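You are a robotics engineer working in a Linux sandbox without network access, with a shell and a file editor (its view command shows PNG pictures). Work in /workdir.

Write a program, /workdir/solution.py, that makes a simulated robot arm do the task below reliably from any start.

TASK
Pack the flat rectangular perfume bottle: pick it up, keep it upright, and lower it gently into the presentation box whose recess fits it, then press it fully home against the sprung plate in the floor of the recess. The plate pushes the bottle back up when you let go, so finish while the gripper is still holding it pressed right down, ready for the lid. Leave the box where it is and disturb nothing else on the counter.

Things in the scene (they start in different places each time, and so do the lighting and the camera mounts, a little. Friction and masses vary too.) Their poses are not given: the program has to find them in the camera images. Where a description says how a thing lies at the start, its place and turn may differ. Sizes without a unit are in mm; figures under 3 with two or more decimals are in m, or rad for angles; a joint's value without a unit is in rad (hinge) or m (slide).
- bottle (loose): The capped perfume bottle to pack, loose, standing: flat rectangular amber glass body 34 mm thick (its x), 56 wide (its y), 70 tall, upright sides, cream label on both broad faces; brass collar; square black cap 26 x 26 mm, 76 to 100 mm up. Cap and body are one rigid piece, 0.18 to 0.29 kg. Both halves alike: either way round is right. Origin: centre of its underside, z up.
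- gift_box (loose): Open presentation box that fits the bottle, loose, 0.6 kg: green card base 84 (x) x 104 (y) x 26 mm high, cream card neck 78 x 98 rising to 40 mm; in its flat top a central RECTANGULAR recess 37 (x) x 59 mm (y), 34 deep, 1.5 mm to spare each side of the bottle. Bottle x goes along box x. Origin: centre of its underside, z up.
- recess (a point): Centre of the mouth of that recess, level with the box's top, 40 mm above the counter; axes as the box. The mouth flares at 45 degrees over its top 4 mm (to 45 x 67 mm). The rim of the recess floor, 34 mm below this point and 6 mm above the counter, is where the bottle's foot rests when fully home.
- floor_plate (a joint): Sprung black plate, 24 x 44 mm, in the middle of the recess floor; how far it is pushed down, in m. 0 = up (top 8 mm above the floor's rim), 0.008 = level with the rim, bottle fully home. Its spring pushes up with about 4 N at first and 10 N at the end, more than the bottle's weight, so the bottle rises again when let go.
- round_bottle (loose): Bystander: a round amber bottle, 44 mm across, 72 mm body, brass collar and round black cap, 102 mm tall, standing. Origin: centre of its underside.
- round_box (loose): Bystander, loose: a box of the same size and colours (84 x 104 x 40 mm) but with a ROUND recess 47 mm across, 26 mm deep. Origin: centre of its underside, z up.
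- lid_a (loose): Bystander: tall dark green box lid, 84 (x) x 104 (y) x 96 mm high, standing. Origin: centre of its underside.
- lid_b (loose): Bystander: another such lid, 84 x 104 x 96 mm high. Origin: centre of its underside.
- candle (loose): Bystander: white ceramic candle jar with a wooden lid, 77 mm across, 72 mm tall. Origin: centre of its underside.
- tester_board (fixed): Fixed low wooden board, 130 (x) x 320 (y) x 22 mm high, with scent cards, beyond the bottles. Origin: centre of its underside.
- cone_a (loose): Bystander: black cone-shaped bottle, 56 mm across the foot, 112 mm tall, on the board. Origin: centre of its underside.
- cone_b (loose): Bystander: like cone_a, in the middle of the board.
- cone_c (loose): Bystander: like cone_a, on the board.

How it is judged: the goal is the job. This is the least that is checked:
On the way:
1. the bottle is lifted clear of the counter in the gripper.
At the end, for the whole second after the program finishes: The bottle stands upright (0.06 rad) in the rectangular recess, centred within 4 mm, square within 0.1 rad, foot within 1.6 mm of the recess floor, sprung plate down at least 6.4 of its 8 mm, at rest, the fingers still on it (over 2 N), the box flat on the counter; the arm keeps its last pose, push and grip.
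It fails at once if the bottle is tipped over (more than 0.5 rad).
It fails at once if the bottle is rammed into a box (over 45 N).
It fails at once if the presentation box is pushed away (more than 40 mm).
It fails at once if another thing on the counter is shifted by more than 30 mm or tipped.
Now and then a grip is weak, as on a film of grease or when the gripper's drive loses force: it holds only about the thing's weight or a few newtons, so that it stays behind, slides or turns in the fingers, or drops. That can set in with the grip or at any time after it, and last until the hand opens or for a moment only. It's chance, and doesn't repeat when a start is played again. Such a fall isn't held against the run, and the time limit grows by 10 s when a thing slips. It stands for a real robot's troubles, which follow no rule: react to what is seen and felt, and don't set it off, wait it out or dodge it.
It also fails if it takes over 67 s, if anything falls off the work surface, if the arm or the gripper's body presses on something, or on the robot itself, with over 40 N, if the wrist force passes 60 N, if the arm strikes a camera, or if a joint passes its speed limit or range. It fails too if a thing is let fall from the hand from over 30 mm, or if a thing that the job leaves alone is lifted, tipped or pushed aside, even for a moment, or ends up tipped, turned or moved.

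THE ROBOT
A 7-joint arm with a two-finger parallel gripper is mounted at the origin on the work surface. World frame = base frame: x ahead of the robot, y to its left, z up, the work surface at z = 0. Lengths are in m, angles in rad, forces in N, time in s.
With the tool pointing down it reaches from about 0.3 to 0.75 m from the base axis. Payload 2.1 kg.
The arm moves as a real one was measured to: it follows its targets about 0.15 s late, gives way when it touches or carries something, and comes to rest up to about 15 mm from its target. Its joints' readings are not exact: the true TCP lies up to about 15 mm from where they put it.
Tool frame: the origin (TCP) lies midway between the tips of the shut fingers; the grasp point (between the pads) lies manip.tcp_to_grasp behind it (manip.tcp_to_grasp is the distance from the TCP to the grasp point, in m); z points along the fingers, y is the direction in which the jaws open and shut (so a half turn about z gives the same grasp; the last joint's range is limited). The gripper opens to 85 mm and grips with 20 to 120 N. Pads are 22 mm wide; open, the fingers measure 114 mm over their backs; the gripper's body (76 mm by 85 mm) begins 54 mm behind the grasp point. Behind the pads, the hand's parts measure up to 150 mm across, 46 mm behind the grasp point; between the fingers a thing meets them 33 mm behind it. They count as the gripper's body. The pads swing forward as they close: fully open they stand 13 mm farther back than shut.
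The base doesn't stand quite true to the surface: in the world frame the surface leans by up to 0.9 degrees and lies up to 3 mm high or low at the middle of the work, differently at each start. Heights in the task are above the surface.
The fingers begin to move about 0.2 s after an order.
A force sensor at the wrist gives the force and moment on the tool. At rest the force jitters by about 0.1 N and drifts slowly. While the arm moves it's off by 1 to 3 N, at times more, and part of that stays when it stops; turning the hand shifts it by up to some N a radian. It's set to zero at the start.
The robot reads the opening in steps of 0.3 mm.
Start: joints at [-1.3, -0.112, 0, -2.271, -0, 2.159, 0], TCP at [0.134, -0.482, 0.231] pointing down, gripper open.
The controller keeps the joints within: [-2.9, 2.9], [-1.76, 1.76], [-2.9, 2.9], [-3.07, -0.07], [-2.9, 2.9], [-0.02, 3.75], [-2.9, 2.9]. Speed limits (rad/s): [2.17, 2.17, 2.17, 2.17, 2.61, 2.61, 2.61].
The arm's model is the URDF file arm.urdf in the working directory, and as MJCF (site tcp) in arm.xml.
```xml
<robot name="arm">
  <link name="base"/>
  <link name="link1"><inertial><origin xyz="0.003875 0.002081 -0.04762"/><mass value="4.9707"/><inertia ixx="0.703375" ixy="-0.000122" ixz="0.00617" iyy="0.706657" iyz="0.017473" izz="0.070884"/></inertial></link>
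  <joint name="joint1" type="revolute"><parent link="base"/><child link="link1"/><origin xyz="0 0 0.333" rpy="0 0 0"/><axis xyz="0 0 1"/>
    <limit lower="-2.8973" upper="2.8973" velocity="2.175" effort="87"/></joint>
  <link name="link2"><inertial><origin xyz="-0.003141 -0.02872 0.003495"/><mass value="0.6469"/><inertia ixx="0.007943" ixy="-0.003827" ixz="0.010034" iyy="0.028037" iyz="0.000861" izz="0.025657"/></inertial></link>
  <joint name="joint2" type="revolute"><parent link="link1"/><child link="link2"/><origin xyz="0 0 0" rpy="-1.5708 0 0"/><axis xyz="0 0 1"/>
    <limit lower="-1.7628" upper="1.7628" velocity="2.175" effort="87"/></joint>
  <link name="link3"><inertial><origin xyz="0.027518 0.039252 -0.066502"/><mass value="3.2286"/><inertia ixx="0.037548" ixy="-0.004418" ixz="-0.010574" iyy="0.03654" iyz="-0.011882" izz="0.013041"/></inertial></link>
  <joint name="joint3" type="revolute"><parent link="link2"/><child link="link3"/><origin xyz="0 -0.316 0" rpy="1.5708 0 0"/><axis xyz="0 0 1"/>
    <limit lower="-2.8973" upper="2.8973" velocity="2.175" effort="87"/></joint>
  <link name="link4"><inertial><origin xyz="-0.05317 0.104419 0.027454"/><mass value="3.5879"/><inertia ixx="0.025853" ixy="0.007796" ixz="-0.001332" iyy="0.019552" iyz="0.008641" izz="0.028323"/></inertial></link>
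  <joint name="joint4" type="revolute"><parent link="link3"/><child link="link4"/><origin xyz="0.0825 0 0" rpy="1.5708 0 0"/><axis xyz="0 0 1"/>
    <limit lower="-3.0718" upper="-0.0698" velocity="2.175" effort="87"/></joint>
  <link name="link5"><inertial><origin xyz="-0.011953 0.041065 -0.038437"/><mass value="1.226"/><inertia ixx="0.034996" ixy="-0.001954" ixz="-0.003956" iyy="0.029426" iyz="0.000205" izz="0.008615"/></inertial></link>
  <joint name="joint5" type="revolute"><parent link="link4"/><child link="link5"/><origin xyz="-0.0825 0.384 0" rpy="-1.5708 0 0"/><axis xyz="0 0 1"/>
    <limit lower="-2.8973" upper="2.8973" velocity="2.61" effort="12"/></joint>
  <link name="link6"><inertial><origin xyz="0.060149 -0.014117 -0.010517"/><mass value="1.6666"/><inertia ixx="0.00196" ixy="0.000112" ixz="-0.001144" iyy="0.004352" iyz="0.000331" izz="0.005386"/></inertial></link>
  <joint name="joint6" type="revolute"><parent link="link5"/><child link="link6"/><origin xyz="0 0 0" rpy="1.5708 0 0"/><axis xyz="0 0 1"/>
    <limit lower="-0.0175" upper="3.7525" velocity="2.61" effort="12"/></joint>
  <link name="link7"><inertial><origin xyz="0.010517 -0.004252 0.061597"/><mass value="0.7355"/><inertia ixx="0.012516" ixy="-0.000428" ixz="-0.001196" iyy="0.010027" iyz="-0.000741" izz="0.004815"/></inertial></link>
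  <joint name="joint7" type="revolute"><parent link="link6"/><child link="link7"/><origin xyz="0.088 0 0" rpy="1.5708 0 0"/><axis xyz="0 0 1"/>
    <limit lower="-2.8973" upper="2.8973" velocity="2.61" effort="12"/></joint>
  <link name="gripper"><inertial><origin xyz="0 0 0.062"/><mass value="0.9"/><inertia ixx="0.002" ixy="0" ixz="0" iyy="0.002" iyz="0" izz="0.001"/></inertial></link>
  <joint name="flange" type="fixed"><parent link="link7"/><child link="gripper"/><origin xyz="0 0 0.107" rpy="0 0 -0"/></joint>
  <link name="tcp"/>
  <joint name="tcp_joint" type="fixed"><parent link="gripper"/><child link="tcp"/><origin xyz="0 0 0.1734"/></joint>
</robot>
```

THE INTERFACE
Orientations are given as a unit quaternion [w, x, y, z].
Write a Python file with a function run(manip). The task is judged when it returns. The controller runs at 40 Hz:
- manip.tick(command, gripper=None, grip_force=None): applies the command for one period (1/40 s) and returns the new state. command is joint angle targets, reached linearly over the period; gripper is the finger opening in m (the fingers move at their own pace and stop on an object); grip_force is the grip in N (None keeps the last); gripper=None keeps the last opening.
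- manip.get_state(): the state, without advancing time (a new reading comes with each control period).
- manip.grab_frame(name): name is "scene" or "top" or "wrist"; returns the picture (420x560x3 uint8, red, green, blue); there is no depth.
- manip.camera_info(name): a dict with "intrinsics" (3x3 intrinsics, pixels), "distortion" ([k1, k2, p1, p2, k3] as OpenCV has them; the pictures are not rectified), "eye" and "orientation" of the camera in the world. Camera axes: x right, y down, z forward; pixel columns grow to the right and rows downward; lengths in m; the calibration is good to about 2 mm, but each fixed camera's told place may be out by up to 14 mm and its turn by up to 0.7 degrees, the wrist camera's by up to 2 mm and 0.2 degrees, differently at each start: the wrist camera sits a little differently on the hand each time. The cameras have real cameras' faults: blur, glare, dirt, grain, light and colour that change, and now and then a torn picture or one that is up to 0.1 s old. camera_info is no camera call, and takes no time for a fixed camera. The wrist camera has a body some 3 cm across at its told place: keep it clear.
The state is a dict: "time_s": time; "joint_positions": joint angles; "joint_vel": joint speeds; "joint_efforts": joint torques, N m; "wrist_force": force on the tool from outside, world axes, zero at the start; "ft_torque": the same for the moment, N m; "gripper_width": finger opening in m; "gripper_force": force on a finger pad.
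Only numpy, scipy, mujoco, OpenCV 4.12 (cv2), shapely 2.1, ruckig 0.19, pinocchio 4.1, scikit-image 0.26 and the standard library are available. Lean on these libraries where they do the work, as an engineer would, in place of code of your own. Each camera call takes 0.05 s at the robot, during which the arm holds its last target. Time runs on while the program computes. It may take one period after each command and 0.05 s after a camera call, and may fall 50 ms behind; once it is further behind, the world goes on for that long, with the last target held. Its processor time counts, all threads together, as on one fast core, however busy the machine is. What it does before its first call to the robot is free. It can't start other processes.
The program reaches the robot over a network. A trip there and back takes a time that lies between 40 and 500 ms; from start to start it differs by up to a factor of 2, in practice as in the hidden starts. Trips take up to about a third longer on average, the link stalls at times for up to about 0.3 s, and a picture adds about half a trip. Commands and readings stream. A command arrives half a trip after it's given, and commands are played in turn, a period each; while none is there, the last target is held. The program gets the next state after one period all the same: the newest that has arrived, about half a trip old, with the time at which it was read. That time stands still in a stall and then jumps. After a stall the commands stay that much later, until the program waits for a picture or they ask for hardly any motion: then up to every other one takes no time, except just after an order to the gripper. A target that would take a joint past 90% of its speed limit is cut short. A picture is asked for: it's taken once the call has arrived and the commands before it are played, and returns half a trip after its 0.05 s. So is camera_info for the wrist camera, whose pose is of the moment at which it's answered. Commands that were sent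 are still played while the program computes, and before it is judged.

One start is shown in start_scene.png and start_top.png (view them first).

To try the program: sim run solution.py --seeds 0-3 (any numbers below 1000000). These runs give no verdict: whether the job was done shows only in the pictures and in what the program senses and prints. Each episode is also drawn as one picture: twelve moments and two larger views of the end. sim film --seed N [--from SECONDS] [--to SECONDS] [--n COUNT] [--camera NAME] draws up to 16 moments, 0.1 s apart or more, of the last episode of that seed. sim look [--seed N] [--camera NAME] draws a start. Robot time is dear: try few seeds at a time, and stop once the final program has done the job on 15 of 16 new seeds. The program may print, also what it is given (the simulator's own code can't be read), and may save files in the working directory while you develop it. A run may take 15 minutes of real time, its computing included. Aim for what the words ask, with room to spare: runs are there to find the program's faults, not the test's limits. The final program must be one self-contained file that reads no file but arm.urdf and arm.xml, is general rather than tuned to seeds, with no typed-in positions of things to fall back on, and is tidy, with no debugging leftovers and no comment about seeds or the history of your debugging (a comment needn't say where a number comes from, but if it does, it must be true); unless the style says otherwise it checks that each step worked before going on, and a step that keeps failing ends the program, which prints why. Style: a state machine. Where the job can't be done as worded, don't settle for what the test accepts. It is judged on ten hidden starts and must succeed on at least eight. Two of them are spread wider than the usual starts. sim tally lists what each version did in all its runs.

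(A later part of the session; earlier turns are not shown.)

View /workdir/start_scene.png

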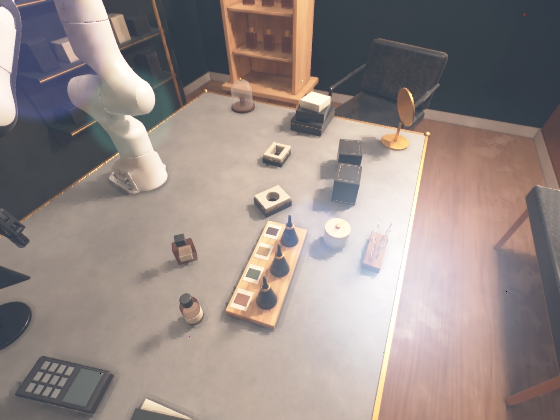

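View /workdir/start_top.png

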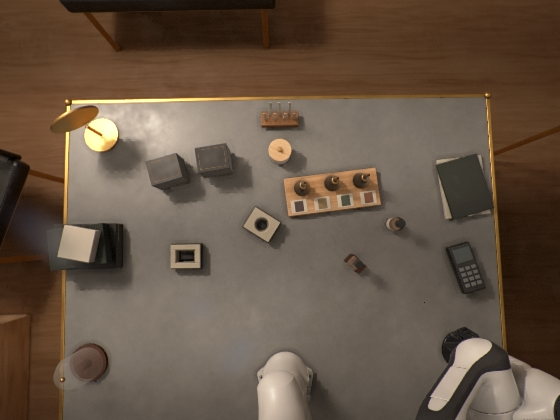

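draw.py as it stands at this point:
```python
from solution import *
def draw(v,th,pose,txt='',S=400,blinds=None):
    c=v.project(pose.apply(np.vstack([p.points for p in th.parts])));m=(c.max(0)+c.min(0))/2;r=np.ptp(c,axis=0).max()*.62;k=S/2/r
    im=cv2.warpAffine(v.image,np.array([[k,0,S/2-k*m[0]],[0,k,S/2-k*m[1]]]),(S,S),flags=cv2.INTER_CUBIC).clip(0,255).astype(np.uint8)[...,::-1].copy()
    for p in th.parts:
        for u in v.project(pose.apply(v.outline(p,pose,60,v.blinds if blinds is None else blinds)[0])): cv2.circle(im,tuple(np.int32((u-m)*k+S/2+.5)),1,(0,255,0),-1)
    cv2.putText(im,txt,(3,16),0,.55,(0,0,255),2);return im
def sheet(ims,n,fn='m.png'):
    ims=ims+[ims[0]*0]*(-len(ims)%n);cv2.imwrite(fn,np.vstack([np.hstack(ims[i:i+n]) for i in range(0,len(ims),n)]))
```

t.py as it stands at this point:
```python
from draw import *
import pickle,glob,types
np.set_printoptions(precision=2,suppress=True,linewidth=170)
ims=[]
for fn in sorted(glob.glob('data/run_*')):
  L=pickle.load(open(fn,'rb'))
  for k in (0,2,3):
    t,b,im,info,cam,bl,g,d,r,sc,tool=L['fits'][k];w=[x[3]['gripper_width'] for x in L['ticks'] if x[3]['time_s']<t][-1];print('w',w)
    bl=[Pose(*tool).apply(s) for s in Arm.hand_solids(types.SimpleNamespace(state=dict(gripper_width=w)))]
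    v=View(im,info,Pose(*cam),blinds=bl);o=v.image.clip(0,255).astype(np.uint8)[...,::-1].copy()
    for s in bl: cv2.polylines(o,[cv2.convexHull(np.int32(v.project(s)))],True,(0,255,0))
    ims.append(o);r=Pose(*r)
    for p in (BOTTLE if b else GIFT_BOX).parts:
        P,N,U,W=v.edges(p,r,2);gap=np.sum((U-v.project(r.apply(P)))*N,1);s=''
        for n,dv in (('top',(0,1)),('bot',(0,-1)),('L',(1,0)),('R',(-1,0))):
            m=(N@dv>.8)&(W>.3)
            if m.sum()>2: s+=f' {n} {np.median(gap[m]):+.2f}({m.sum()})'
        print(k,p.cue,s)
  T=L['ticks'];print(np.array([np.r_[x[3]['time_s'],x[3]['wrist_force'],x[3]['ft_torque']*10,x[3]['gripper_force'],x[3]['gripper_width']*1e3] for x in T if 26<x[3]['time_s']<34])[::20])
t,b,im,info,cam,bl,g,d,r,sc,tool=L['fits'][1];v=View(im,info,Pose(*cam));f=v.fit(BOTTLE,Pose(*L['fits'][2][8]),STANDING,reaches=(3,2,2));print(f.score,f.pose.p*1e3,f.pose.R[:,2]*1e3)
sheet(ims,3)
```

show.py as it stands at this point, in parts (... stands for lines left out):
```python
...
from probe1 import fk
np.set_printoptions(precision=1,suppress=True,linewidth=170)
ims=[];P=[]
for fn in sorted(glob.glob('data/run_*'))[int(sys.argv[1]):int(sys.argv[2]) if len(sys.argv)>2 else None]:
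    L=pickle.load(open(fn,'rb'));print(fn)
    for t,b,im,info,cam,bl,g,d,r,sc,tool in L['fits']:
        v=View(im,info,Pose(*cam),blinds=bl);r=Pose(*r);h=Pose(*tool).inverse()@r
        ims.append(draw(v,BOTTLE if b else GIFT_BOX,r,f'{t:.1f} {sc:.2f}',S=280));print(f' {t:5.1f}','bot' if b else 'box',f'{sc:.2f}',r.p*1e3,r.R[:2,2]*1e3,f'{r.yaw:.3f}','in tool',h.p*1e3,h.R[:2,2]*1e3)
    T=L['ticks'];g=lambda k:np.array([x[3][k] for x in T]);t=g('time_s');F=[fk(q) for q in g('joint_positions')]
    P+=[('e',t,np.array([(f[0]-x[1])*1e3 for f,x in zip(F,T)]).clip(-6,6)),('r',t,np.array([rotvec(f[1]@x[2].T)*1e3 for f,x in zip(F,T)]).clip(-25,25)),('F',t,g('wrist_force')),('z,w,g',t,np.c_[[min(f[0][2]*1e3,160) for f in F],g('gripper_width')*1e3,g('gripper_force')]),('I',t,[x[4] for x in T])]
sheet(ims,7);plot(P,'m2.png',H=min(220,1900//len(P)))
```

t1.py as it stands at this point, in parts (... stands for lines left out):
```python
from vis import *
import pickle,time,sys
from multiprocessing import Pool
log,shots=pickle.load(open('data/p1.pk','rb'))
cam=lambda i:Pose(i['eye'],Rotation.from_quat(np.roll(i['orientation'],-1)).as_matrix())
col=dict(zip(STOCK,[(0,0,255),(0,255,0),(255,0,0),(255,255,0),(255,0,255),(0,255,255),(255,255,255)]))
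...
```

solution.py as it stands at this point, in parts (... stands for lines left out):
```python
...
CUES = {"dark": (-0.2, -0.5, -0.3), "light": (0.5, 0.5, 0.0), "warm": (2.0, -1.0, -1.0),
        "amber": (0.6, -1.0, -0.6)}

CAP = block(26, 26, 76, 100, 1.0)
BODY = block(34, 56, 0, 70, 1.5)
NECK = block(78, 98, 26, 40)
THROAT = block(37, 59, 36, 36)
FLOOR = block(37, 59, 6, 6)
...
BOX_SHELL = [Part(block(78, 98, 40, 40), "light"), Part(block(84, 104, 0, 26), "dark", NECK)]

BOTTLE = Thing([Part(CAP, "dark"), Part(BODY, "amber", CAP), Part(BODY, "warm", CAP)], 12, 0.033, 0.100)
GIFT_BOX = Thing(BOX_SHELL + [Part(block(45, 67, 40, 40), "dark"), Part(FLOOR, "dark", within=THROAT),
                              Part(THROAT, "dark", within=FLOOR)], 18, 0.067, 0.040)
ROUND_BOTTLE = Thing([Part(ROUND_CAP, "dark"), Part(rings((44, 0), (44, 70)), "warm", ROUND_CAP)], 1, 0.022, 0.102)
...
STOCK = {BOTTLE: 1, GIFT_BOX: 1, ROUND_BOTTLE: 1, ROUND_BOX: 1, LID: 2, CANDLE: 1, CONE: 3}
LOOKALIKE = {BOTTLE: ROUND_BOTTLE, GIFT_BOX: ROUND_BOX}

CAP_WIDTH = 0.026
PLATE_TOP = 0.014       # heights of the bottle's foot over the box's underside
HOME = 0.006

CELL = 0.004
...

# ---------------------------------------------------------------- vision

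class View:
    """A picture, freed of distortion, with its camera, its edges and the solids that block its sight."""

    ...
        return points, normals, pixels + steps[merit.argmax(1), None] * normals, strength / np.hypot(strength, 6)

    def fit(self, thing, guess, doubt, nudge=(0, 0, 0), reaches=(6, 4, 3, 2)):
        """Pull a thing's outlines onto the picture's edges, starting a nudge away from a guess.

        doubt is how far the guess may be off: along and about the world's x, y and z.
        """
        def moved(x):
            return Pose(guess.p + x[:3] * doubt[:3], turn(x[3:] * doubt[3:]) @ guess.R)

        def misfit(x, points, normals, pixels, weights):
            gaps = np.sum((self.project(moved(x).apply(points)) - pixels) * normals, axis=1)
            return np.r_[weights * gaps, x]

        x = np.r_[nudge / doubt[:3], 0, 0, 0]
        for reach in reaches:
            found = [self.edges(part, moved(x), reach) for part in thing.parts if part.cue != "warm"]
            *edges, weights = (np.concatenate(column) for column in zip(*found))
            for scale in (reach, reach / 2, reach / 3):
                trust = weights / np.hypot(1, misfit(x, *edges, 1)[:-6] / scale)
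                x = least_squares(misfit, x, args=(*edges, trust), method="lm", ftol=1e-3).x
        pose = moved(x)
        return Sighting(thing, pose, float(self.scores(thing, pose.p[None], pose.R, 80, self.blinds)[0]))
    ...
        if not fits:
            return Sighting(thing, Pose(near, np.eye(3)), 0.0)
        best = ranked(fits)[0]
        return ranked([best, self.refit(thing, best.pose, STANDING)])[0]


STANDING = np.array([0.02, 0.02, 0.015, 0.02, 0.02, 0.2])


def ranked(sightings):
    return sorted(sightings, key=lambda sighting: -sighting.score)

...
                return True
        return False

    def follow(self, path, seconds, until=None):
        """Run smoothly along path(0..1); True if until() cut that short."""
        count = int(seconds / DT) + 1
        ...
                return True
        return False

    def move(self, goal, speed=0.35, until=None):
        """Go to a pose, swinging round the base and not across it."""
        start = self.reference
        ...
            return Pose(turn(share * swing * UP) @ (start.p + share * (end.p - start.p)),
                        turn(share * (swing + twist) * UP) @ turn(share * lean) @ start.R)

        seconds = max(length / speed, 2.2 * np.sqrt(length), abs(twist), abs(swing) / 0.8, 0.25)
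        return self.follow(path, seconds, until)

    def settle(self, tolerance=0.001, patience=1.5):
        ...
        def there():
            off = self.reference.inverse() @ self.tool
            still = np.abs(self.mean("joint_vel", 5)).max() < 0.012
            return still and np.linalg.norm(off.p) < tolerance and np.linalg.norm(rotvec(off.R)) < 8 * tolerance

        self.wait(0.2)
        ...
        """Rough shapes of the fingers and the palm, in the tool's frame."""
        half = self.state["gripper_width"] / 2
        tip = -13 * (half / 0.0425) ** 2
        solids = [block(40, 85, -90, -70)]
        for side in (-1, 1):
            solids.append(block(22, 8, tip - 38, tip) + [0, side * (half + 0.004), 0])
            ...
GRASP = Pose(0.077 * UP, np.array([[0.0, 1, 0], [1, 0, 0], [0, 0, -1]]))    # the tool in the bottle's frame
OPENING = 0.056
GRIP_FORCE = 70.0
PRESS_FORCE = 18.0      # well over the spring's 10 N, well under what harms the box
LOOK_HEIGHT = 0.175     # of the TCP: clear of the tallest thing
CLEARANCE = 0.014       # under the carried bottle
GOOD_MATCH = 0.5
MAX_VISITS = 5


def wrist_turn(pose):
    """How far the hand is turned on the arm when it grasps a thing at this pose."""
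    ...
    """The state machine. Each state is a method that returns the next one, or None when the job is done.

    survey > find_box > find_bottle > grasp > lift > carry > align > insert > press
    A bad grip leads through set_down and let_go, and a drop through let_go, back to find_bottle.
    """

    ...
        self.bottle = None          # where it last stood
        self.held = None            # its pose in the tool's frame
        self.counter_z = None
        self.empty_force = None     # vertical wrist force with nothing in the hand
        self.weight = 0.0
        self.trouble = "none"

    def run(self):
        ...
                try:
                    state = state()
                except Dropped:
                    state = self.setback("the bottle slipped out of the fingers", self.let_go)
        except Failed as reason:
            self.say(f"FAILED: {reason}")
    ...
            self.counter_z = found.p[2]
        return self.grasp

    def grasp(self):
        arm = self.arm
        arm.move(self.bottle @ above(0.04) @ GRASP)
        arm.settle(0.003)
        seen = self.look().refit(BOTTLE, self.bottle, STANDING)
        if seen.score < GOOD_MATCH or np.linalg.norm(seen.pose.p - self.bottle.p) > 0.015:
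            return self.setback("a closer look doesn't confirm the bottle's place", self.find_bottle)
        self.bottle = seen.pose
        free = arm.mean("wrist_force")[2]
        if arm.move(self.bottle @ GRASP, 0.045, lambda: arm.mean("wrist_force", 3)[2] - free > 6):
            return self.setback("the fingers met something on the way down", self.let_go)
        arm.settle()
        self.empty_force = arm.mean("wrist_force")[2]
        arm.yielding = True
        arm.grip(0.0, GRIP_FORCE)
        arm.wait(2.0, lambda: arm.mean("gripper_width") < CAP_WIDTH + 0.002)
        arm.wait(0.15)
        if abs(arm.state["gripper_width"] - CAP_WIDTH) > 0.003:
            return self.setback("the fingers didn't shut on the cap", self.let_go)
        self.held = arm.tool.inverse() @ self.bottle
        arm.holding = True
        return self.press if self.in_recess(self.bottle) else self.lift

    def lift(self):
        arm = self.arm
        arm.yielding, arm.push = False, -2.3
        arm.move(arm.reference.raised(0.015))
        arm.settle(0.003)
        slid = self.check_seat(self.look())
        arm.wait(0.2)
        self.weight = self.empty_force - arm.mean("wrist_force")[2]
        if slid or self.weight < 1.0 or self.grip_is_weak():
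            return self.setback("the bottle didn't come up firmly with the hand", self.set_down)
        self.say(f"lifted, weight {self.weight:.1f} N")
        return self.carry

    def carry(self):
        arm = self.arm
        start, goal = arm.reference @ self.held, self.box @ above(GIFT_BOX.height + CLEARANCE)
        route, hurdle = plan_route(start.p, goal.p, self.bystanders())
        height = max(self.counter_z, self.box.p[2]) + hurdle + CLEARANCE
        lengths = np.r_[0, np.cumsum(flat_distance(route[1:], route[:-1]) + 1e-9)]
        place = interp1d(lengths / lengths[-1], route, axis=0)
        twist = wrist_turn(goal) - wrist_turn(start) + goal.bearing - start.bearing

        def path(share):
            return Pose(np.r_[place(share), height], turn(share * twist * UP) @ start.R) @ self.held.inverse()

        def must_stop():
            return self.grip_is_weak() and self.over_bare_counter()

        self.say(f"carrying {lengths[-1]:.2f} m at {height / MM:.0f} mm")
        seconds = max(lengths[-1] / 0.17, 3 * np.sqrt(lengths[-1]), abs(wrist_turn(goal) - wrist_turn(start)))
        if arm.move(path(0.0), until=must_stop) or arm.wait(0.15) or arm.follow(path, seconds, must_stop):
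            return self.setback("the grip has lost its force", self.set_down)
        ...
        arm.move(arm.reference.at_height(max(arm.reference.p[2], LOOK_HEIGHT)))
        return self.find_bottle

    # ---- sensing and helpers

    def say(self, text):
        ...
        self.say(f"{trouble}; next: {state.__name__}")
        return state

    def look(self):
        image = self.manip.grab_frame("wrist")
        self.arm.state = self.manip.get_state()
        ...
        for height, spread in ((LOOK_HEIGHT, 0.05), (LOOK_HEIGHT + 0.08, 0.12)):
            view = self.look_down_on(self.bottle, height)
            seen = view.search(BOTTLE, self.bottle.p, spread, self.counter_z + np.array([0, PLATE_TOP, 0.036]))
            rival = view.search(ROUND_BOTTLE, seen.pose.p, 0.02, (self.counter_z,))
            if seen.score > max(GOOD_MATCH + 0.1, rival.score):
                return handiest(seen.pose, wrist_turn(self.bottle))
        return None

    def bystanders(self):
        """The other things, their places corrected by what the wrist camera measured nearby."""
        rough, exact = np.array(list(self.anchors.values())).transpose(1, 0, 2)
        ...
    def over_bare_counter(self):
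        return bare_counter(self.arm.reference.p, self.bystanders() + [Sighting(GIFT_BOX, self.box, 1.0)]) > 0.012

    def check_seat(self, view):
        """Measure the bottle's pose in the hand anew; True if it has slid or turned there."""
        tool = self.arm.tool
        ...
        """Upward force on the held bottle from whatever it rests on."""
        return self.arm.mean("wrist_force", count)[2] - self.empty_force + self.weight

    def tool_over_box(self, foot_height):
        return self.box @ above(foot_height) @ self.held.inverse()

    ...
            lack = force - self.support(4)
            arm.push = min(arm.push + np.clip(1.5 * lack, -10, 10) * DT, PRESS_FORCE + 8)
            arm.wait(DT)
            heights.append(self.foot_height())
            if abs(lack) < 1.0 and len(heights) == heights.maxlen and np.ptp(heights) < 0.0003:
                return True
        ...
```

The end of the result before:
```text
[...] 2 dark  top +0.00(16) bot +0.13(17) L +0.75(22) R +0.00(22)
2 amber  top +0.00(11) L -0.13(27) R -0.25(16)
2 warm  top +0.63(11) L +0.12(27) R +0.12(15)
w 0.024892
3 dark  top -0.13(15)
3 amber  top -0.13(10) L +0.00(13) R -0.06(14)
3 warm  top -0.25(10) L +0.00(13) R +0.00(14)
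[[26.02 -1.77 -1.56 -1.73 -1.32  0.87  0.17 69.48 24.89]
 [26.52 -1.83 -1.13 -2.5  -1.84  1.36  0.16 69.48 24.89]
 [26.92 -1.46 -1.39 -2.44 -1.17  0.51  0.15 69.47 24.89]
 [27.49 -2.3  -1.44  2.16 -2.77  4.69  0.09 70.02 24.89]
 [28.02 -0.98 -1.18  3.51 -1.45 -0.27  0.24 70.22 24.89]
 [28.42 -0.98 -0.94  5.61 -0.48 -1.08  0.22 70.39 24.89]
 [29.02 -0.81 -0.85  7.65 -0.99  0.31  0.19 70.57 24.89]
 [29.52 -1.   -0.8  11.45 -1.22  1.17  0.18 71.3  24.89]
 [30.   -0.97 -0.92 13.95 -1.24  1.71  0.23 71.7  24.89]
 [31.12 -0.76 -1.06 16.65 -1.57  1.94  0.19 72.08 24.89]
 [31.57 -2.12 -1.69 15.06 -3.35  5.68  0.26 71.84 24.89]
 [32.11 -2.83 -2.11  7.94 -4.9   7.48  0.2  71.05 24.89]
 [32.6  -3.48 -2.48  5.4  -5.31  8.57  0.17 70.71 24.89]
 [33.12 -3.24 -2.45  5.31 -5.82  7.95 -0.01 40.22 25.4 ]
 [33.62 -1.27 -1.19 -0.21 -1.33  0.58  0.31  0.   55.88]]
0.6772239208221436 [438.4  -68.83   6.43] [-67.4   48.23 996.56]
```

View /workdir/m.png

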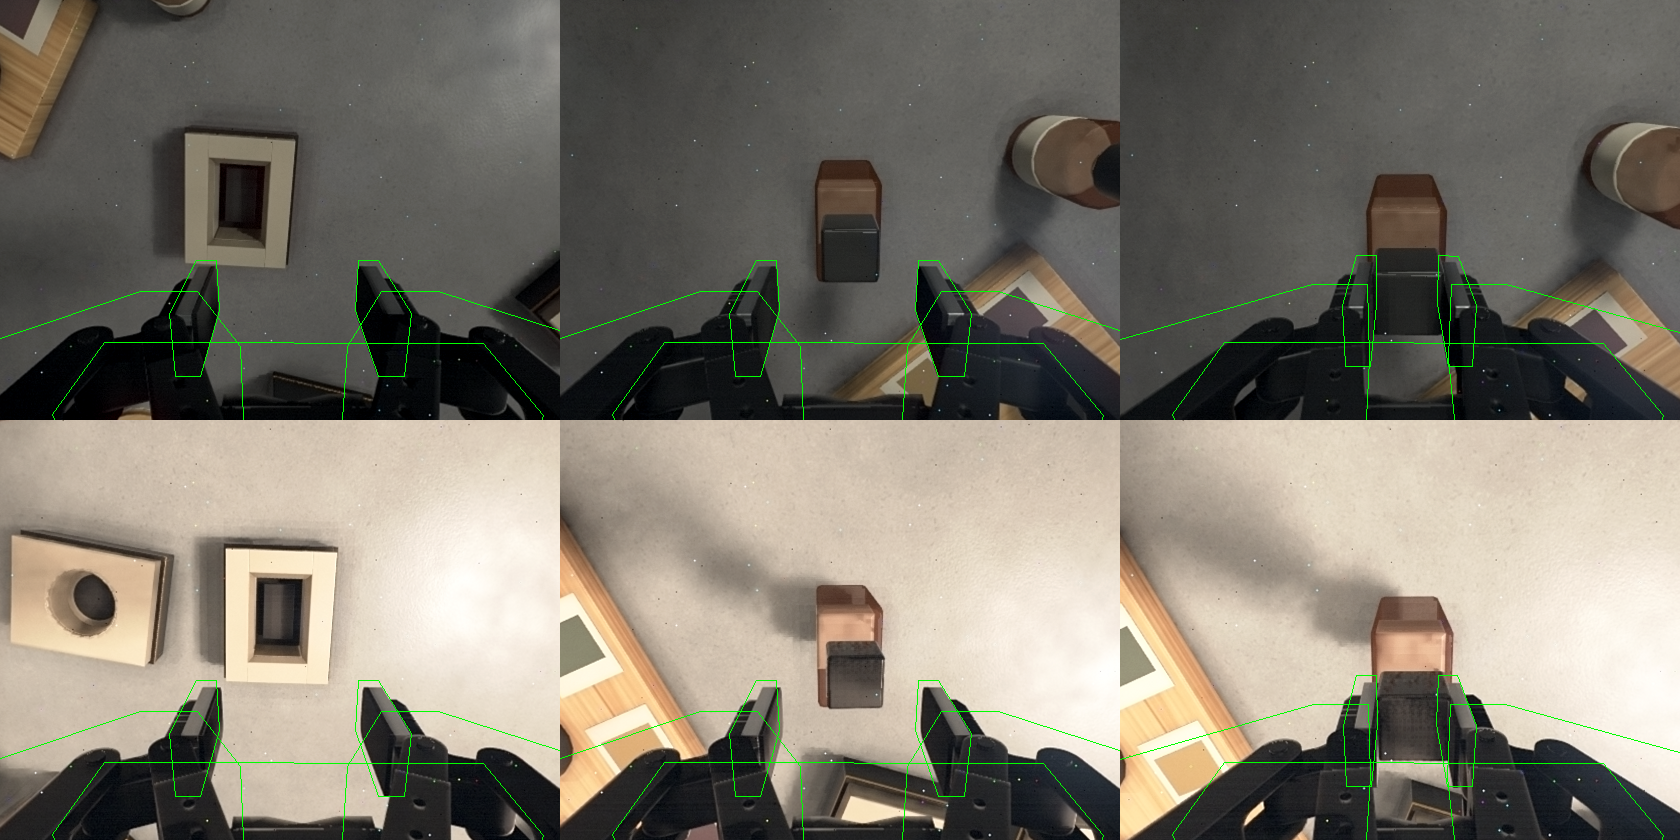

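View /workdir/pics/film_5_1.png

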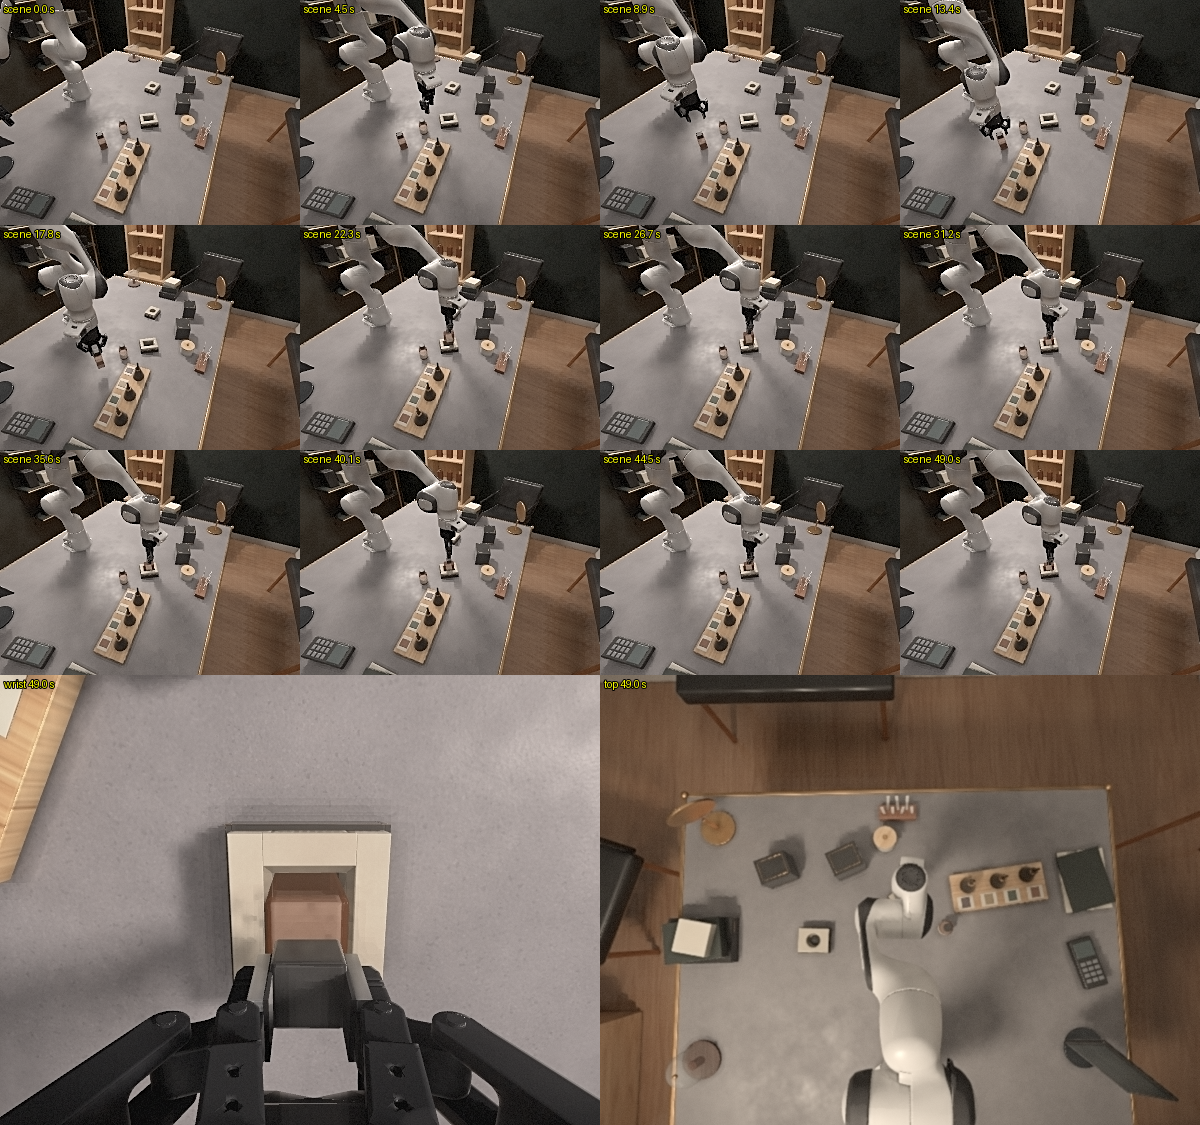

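```bash
cd /workdir; python3 - <<'E'
s=open('solution.py').read()
def rep(a,b):
    global s
    assert s.count(a)==1,a
    s=s.replace(a,b)
def span(a,b,new):
    global s
    i=s.index(a);j=s.index(b,i);s=s[:i]+new+s[j:]
rep("block(40, 85, -90, -70)","block(40, 85, -100, -85)")
rep("CAP = block(26, 26, 76, 100, 1.0)","CAP = block(26, 26, 76, 100, 1.4)")
rep("GIFT_BOX = Thing(",'''BOTTLE_TOP = Thing([Part(CAP, "dark"), Part(BODY, "amber", CAP, SHOULDER), Part(BODY, "warm", CAP, SHOULDER)],
                   12, 0.033, 0.100)    # what still shows clearly over and in the recess
GIFT_BOX = Thing(''')
rep("NECK = block","SHOULDER = block(50, 58, 70, 70)\nNECK = block")
rep('''        def misfit(x, points, normals, pixels, weights):''','''        def misfit(x, points, normals, pixels, weights=1, restraint=1):''')
rep("np.r_[weights * gaps, x]","np.r_[weights * gaps, restraint * x]")
rep('''            for scale in (reach, reach / 2, reach / 3):
                trust = weights / np.hypot(1, misfit(x, *edges, 1)[:-6] / scale)
                x = least_squares(misfit, x, args=(*edges, trust), method''','''            restraint = np.array([1, 1, 1, 15, 15, 1]) if reach > 3 else 1    # tilt only once the edges are near
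            for scale in (reach, reach / 3):
                trust = weights / np.hypot(1, misfit(x, *edges)[:-6] / scale)
                x = least_squares(misfit, x, args=(*edges, trust, restraint), method''')
rep('''        return ranked([best, self.refit(thing, best.pose, STANDING)])[0]''','''        middle = best.pose @ above(thing.height / 2)
        erect = Pose(middle.p, turn(middle.yaw * UP)).raised(-thing.height / 2)
        return ranked([best, self.refit(thing, erect, STANDING)])[0]''')
rep('''STANDING = np.array([0.02, 0.02, 0.015, 0.02, 0.02, 0.2])


''','')
rep('''class View:''','''# How far a guessed pose may be off: along and about the world's x, y and z.
STANDING = np.array([0.02, 0.02, 0.015, 0.025, 0.025, 0.2])
SEEN_BEFORE = np.array([0.005, 0.005, 0.002, 0.003, 0.003, 0.03])
IN_HAND = np.array([0.004, 0.004, 0.005, 0.04, 0.04, 0.03])
SLID = np.array([0.001, 0.001, 0.008, 0.001, 0.001, 0.002])


class View:''')
rep('''away from a guess.

        doubt is how far the guess may be off: along and about the world's x, y and z.
        """''','''away from a guess."""''')
span("    def follow(self","    def move(self",'''    def follow(self, path, seconds, until=None, braking=DT):
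        """Run smoothly along path(0..1), braking once until() is true; True if that cut it short."""
        share, pace, stopping = 0.0, 1.0, False
        while share < 1 and pace > 0:
            share = min(share + pace * DT / seconds, 1.0)
            self.step(path((1 - np.cos(np.pi * share)) / 2))
            stopping = stopping or bool(until and until())
            pace -= stopping * DT / braking
        return stopping

''')
rep('''        seconds = max(length / speed, 2.2 * np.sqrt(length), abs(twist), abs(swing) / 0.8, 0.25)
''','''        ease = 4.0 if self.holding else 2.5
        seconds = max(length / speed, ease * np.sqrt(length), abs(twist), abs(swing) / 0.8, 0.25)
''')
rep('''            return still and np.linalg.norm(off.p) < tolerance and''','''            near = np.linalg.norm(off.p * [1, 1, 0.5]) < tolerance
            return still and near and''')
rep('''        arm_dummy''' if False else "PRESS_FORCE = 18.0 ","PRESS_FORCE = 20.0 ")
rep("CLEARANCE = 0.014 ","CLEARANCE = 0.015 ")
rep("MAX_VISITS = 5\n","MAX_VISITS = 5\nLATE = 42.0             # s; after this a mere suspicion isn't worth the time a new grip takes\n")
rep("CAP_WIDTH = 0.026\n","CAP_WIDTH = 0.026\nBOTTLE_WEIGHT = 2.3\n")
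rep('''        self.empty_force = None     # vertical wrist force with nothing in the hand
        self.weight = 0.0
''','''        self.hanging_force = None   # vertical wrist force with the bottle hanging free
        self.touch_height = None    # of its foot when it met the plate
''')
rep("A bad grip leads through set_down and let_go, and a drop through let_go, back to find_bottle.","A bad grip leads through set_down back to grasp, a drop through back_off to find_bottle.")
s=s.replace("self.let_go","self.back_off")
span("    def grasp(self)","    def carry(self)",'''    def grasp(self):
        arm = self.arm
        arm.move(self.bottle @ above(0.04) @ GRASP)
        arm.settle(0.003)
        view = self.look()
        if self.in_recess(self.bottle):
            seen = self.fit_in_recess(view)
        else:
            seen = view.refit(BOTTLE, self.bottle, STANDING)
        if seen.score < GOOD_MATCH or np.linalg.norm(seen.pose.p - self.bottle.p) > 0.015:
            return self.setback("a closer look doesn't confirm the bottle's place", self.find_bottle)
        self.bottle = seen.pose
        free = arm.mean("wrist_force")[2]
        if arm.move(self.bottle @ GRASP, 0.035, lambda: arm.mean("wrist_force", 3)[2] - free > 6):
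            return self.setback("the fingers met something on the way down", self.back_off)
        arm.grip(CAP_WIDTH + 0.014)
        arm.settle()
        self.hanging_force = arm.mean("wrist_force")[2] - BOTTLE_WEIGHT
        arm.yielding = True
        for opening in np.linspace(CAP_WIDTH + 0.014, CAP_WIDTH - 0.003, 20):
            arm.grip(opening, GRIP_FORCE)
            arm.wait(DT)
        arm.grip(0.0)
        arm.wait(1.2, lambda: arm.mean("gripper_force") > 0.85 * GRIP_FORCE)
        if abs(arm.state["gripper_width"] - CAP_WIDTH) > 0.004:
            return self.setback("the fingers didn't shut on the cap", self.back_off)
        self.held = arm.tool.inverse() @ self.bottle
        self.touch_height = PLATE_TOP
        arm.holding = True
        return self.press if self.in_recess(self.bottle) else self.lift

    def lift(self):
        arm = self.arm
        arm.yielding, arm.push = False, -BOTTLE_WEIGHT
        arm.move(arm.reference.raised(0.012))
        arm.settle(0.003)
        seen = self.fit_in_hand(self.look(), BOTTLE, IN_HAND)
        change = (arm.tool @ self.held).inverse() @ seen.pose
        weight = BOTTLE_WEIGHT - self.support()
        if seen.score > GOOD_MATCH:
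            self.held = self.held @ change
            came_up = change.p[2] > -0.006 and change.tilt < 0.08
        else:
            came_up = weight > 1.0
        if not came_up or self.grip_is_weak():
            return self.setback("the bottle didn't come up firmly with the hand", self.set_down)
        self.say(f"lifted, weight {weight:.1f} N")
        return self.carry

''')
span("        seconds = max(lengths[-1] / 0.17","    # ---- sensing",'''        seconds = max(lengths[-1] / 0.13, 4 * np.sqrt(lengths[-1]), abs(wrist_turn(goal) - wrist_turn(start)))
        if arm.move(path(0.0), until=self.grip_is_weak) or arm.follow(path, seconds, must_stop, braking=0.3):
            return self.setback("the grip has lost its force", self.set_down)
        return self.align

    def align(self):
        arm = self.arm
        for _ in range(3):
            arm.move(self.tool_over_box(GIFT_BOX.height + 0.010), 0.08)
            arm.settle()
            view = self.look()
            self.track_slide(view)
            bottle = arm.tool @ self.held
            if not self.track_box(view, bottle):
                continue
            off = self.box.inverse() @ bottle
            self.say(f"over the recess: off by {off.p[0] / MM:.1f}, {off.p[1] / MM:.1f} mm, {off.yaw:.3f} rad")
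            if np.abs(off.p[:2]).max() < 0.002 and abs(off.yaw) < 0.03:
                return self.insert
        return self.setback("the bottle isn't seen lined up with the recess", self.align)

    def insert(self):
        arm = self.arm
        self.hanging_force = arm.mean("wrist_force")[2]

        def touched():
            arm.yielding = self.foot_height() < 0.033
            self.note_touch()
            return self.support(4) > 5.0

        arm.move(self.tool_over_box(PLATE_TOP), 0.012, touched)
        arm.wait(0.4, lambda: touched() and self.in_recess(arm.tool @ self.held))
        if self.in_recess(arm.tool @ self.held):
            return self.press
        self.track_slide(self.look())
        if self.in_recess(arm.tool @ self.held):
            return self.press
        arm.yielding = False
        arm.move(self.tool_over_box(GIFT_BOX.height + CLEARANCE))
        arm.settle(0.003)
        seen = self.fit_in_hand(self.look(), BOTTLE, IN_HAND)
        if seen.score > GOOD_MATCH:
            self.held = arm.tool.inverse() @ seen.pose
        return self.setback("the bottle caught on the mouth of the recess", self.align)

    def press(self):
        arm = self.arm
        arm.yielding = True
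        arm.move(arm.reference.at_height(self.tool_over_box(HOME).p[2]), 0.015, self.note_touch)
        self.press_with(0.7 * PRESS_FORCE)
        before = self.foot_height()
        firm = self.press_with(PRESS_FORCE)
        view = self.look()
        arm.wait(0.3)
        give = before - self.foot_height()
        self.track_slide(view)
        off = self.box.inverse() @ arm.tool @ self.held
        travel = self.touch_height - off.p[2]
        self.say(f"pressing with {self.support():.1f} N: plate travel {travel / MM:.1f} mm, {give / MM:.1f} mm of it "
                 f"in the last push; foot {(off.p[2] - HOME) / MM:.1f} mm over the floor, off centre by "
                 f"{np.hypot(*off.p[:2]) / MM:.1f} mm, tilt {off.tilt:.3f} rad, grip {arm.mean('gripper_force'):.0f} N")
        if not firm or give > 0.001 or self.support() < 0.75 * PRESS_FORCE:
            return self.setback("the bottle is still giving way", self.press)
        if travel < 0.007 and off.p[2] > HOME + 0.002:
            return self.setback("the bottle has stuck short of the floor", self.set_down)
        if off.tilt > 0.04 or arm.mean("gripper_force") < 8:
            return self.setback("the bottle isn't held square and firm", self.set_down)
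        self.say("done: the bottle is held pressed home")
        return None

    def set_down(self):
        """Let the counter, or the plate, take the bottle's weight, and open the hand."""
        arm = self.arm
        bottle = arm.reference @ self.held
        if self.in_recess(bottle):
            while arm.push > 0:
                arm.push -= 20 * DT
                arm.wait(DT)
            rest = self.box.p[2] + PLATE_TOP
            arm.move(arm.reference.raised(rest - bottle.p[2]), 0.02)
        else:
            rest = self.counter_z
            if bottle.p[2] > rest + 0.02:
                arm.move(arm.reference.raised(rest + 0.010 - bottle.p[2]), 0.06, lambda: self.support(4) > 7)
            lowest = arm.reference.raised(rest - 0.008 - (arm.reference @ self.held).p[2])
            arm.move(lowest, 0.016, lambda: self.support(4) > 4)
        arm.wait(0.2)
        self.open_hand()
        self.bottle = self.bottle.at_height(rest)
        return self.grasp

    def back_off(self):
        self.open_hand()
        self.arm.move(self.arm.reference.at_height(max(self.arm.reference.p[2], LOOK_HEIGHT)))
        return self.find_bottle

''')
rep('''    def look(self):''','''    def open_hand(self):
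        arm = self.arm
        arm.holding, arm.push = False, 0.0
        if self.held is not None:
            self.bottle, self.held = arm.tool @ self.held, None
        arm.grip(OPENING)
        if not arm.wait(3.0, lambda: arm.state["gripper_width"] > OPENING - 0.006):
            raise Failed("the hand doesn't open")
        arm.yielding = False

    def look(self):''')
span('''            rival = view.search(ROUND_BOTTLE, seen''',"    def bystanders",'''            if flat_distance(seen.pose.p, self.box.p) < 0.02:
                sunk = self.fit_in_recess(view)
                if sunk.score > GOOD_MATCH:
                    return sunk.pose
            rival = view.search(ROUND_BOTTLE, seen.pose.p, 0.02, (self.counter_z,))
            if seen.score > max(GOOD_MATCH + 0.1, rival.score):
                return handiest(seen.pose, wrist_turn(self.bottle))
        return None

''')
span("    def check_seat(","    def tool_over_box",'''    def fit_in_recess(self, view):
        return view.refit(BOTTLE_TOP, self.box @ above(PLATE_TOP), SEEN_BEFORE * [1, 1, 0.2, 1, 1, 1])

    def fit_in_hand(self, view, thing, doubt):
        """Fit the held bottle, which may have slid up or down between the pads."""
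        expected = self.arm.tool @ self.held
        seen = view.refit(thing, expected, doubt)
        if seen.score > 0.8:
            return seen
        slid = ranked(view.fit(thing, expected, doubt, rise * UP) for rise in (0.007, -0.007, -0.012, -0.017))[0]
        return slid if slid.score > seen.score + 0.1 else seen

    def track_slide(self, view):
        """Update the bottle's pose in the hand if its top is clearly seen to have moved there."""
        tool = self.arm.tool
        expected = tool @ self.held
        still = view.fit(BOTTLE_TOP, expected, SLID / 10, reaches=(2,))
        seen = self.fit_in_hand(view, BOTTLE_TOP, SLID)
        slide = np.linalg.norm(seen.pose.p - expected.p)
        if slide > 0.002 and seen.score > max(GOOD_MATCH, still.score + 0.1):
            self.held = tool.inverse() @ seen.pose
            self.say(f"the bottle has slid {slide / MM:.0f} mm in the fingers")

    def track_box(self, view, bottle):
        """Update the box's pose from what shows of it past the bottle; True if enough does."""
        view.blinds += [bottle.apply(BODY), bottle.apply(CAP)]
        seen = view.refit(GIFT_BOX, self.box, SEEN_BEFORE)
        if seen.score > 0.35:
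            self.box = seen.pose
        return self.box is seen.pose

    def grip_is_weak(self):
        return self.arm.mean("gripper_force", 4) < 0.7 * GRIP_FORCE and self.arm.state["time_s"] < LATE

    def support(self, count=8):
        """Upward force on the held bottle from whatever it rests on."""
        return self.arm.mean("wrist_force", count)[2] - self.hanging_force

    def note_touch(self):
        if self.support(2) < 3.0:
            self.touch_height = self.foot_height()

''')
rep('''            heights.append(self.foot''','''            self.note_touch()
            heights.append(self.foot''')
open('solution.py','w').write(s)
w=open('wrap.txt').read()
w=w.replace("if th in LOOKALIKE:","if th in (GIFT_BOX,BOTTLE,BOTTLE_TOP):").replace("th is BOTTLE,","(GIFT_BOX,BOTTLE,BOTTLE_TOP).index(th),")
open('wrap.txt','w').write(w)
w=open('show.py').read()
w=w.replace("BOTTLE if b else GIFT_BOX","(GIFT_BOX,BOTTLE,BOTTLE_TOP)[b]").replace("'bot' if b else 'box'","('box','bot','top')[b]").replace(",('I',t,[x[4] for x in T])","")
open('show.py','w').write(w)
E
cat > t.py <<'E'
from draw import *
import pickle,time,glob,types
np.set_printoptions(precision=1,suppress=True)
log,shots=pickle.load(open('data/p1.pk','rb'));ims=[]
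for k in (2,5,6,7):
    _,f,i,s=shots[k];v=View(f,i,told_pose(i));r=v.search(BOTTLE,np.array([.433,-.063,0]),.05,(-.008,.008))
    print(k,round(r.score,2),r.pose.p*1e3,r.pose.R[:2,2]*1e3);ims.append(draw(v,BOTTLE,r.pose,S=280))
for fn in sorted(glob.glob('data/run_*'))[:2]:
  L=pickle.load(open(fn,'rb'));P=Packer.__new__(Packer)
  for k,(t,b,im,info,cam,bl,g,d,r,sc,tool) in enumerate(L['fits']):
    w=[x[3]['gripper_width'] for x in L['ticks'] if x[3]['time_s']<t][-1]
    P.arm=types.SimpleNamespace(state=dict(gripper_width=w,time_s=t),tool=Pose(*tool))
    v=View(im,info,Pose(*cam),blinds=map(Pose(*tool).apply,Arm.hand_solids(P.arm)))
    if not b:
        P.box=Pose(*r)
        if k==0: print('empty recess',P.fit_in_recess(v).score)
        continue
    if k<3: r=v.search(BOTTLE,r[0],.05,(-.008,.008))
    elif k==3: r=v.refit(BOTTLE,Pose(*g),IN_HAND);P.held=P.arm.tool.inverse()@r.pose
    elif w<.03: r=P.fit_in_hand(v,BOTTLE_TOP,SLID);P.track_slide(v)
    else: r=P.fit_in_recess(v)
    print(round(t,1),round(r.score,2),r.pose.p*1e3,r.pose.R[:2,2]*1e3,(P.arm.tool.inverse()@r.pose).p*1e3);ims.append(draw(v,r.thing,r.pose,f'{t:.1f} {r.score:.2f}',S=280))
sheet(ims,7)
E
OMP_NUM_THREADS=1 python3 t.py
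```

View /workdir/m.png

```text
2 0.82 [436.1 -75.    4.3] [-21.1  34.6]
5 0.73 [442.9 -70.8 -13.8] [ 0.5 47.3]
6 0.81 [432.4 -64.    6.7] [ 18.3 -27.8]
7 0.83 [433.1 -63.7   7. ] [ -2.1 -12.5]
empty recess 0.37885037064552307
9.4 0.89 [ 424.9 -288.2    4.3] [ 2.2 16.5] [ 32.9  12.3 170.2]
11.7 0.88 [ 422.9 -285.8    6.3] [14.  21.2] [ -4.8  -0.1 113.3]
16.5 0.93 [ 423.1 -286.5   19.3] [ 3.9 28.5] [-0.9  0.5 78.5]
22.0 0.95 [569.9 -27.5  58.9] [-19.5   4.4] [-0.3  0.4 81.1]
24.7 0.95 [569.3 -29.9  60. ] [-15.6  24.7] [-0.3  0.4 81.1]
33.7 0.75 [565.7 -28.4  10.3] [ 7.2 28.4] [-0.4 -0.4 80.8]
38.0 0.46 [570.5 -28.7  21.5] [-13.8   8.2] [ -4.1  -3.2 153.2]
40.2 0.8 [571.3 -28.5  21.1] [-13.6   4.1] [  5.2  -5.1 127.4]
47.1 0.91 [568.6 -29.6  10.5] [23.2 13. ] [-0.3  0.7 80.3]
empty recess 0.4840322732925415
9.7 0.8 [432.8 -64.    6.7] [ 16.7 -26.6] [ -0.7   4.8 167.1]
11.6 0.91 [434.7 -65.1   5.1] [-22.9  17.3] [  0.1   2.5 116.4]
16.6 0.96 [432.5 -63.7  21.7] [-22.9   9.8] [-0.2 -2.3 74.7]
21.4 0.97 [430.6 203.4  64.2] [-45.3 -18.7] [-0.4 -2.2 74.4]
30.6 0.79 [431.1 204.1  15.4] [-44. -17.] [-0.5 -0.6 74.1]
36.4 0.56 [433.6 205.4  25.4] [-41.9 -15. ] [  0.4   2.8 147.6]
38.5 0.62 [434.3 204.8  25.3] [-41.3 -17.2] [  6.1   3.1 121.4]
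44.1 0.6 [435.1 204.4  25.5] [-42.6 -14.5] [  8.   -0.4 149.5]
46.3 0.57 [434.9 204.6  25.1] [-39.5 -19.1] [  3.3  -0.4 129.2]
52.3 0.76 [433.4 205.2  25.3] [-42.8 -12.6] [  3.6  -1.  148.6]
54.7 0.68 [432.9 206.4  25.8] [-42.3 -15.1] [  4.8  -1.9 117.2]
[ 58.3 s] the bottle has slid 22 mm in the fingers
58.3 0.86 [432.3 205.   34.8] [-11.6  17.2] [ 0.5 -2.2 97. ]
62.8 0.71 [433.5 205.5  25.4] [-42.7 -12.6] [  7.4   2.1 149.9]
65.4 0.79 [432.2 206.5  25.4] [-43.3 -13.4] [  0.2  -3.3 120.9]
[ 74.2 s] the bottle has slid 9 mm in the fingers
74.2 0.8 [427.2 204.3  11.9] [12.  36.2] [-1.6 -2.3 87.9]
```

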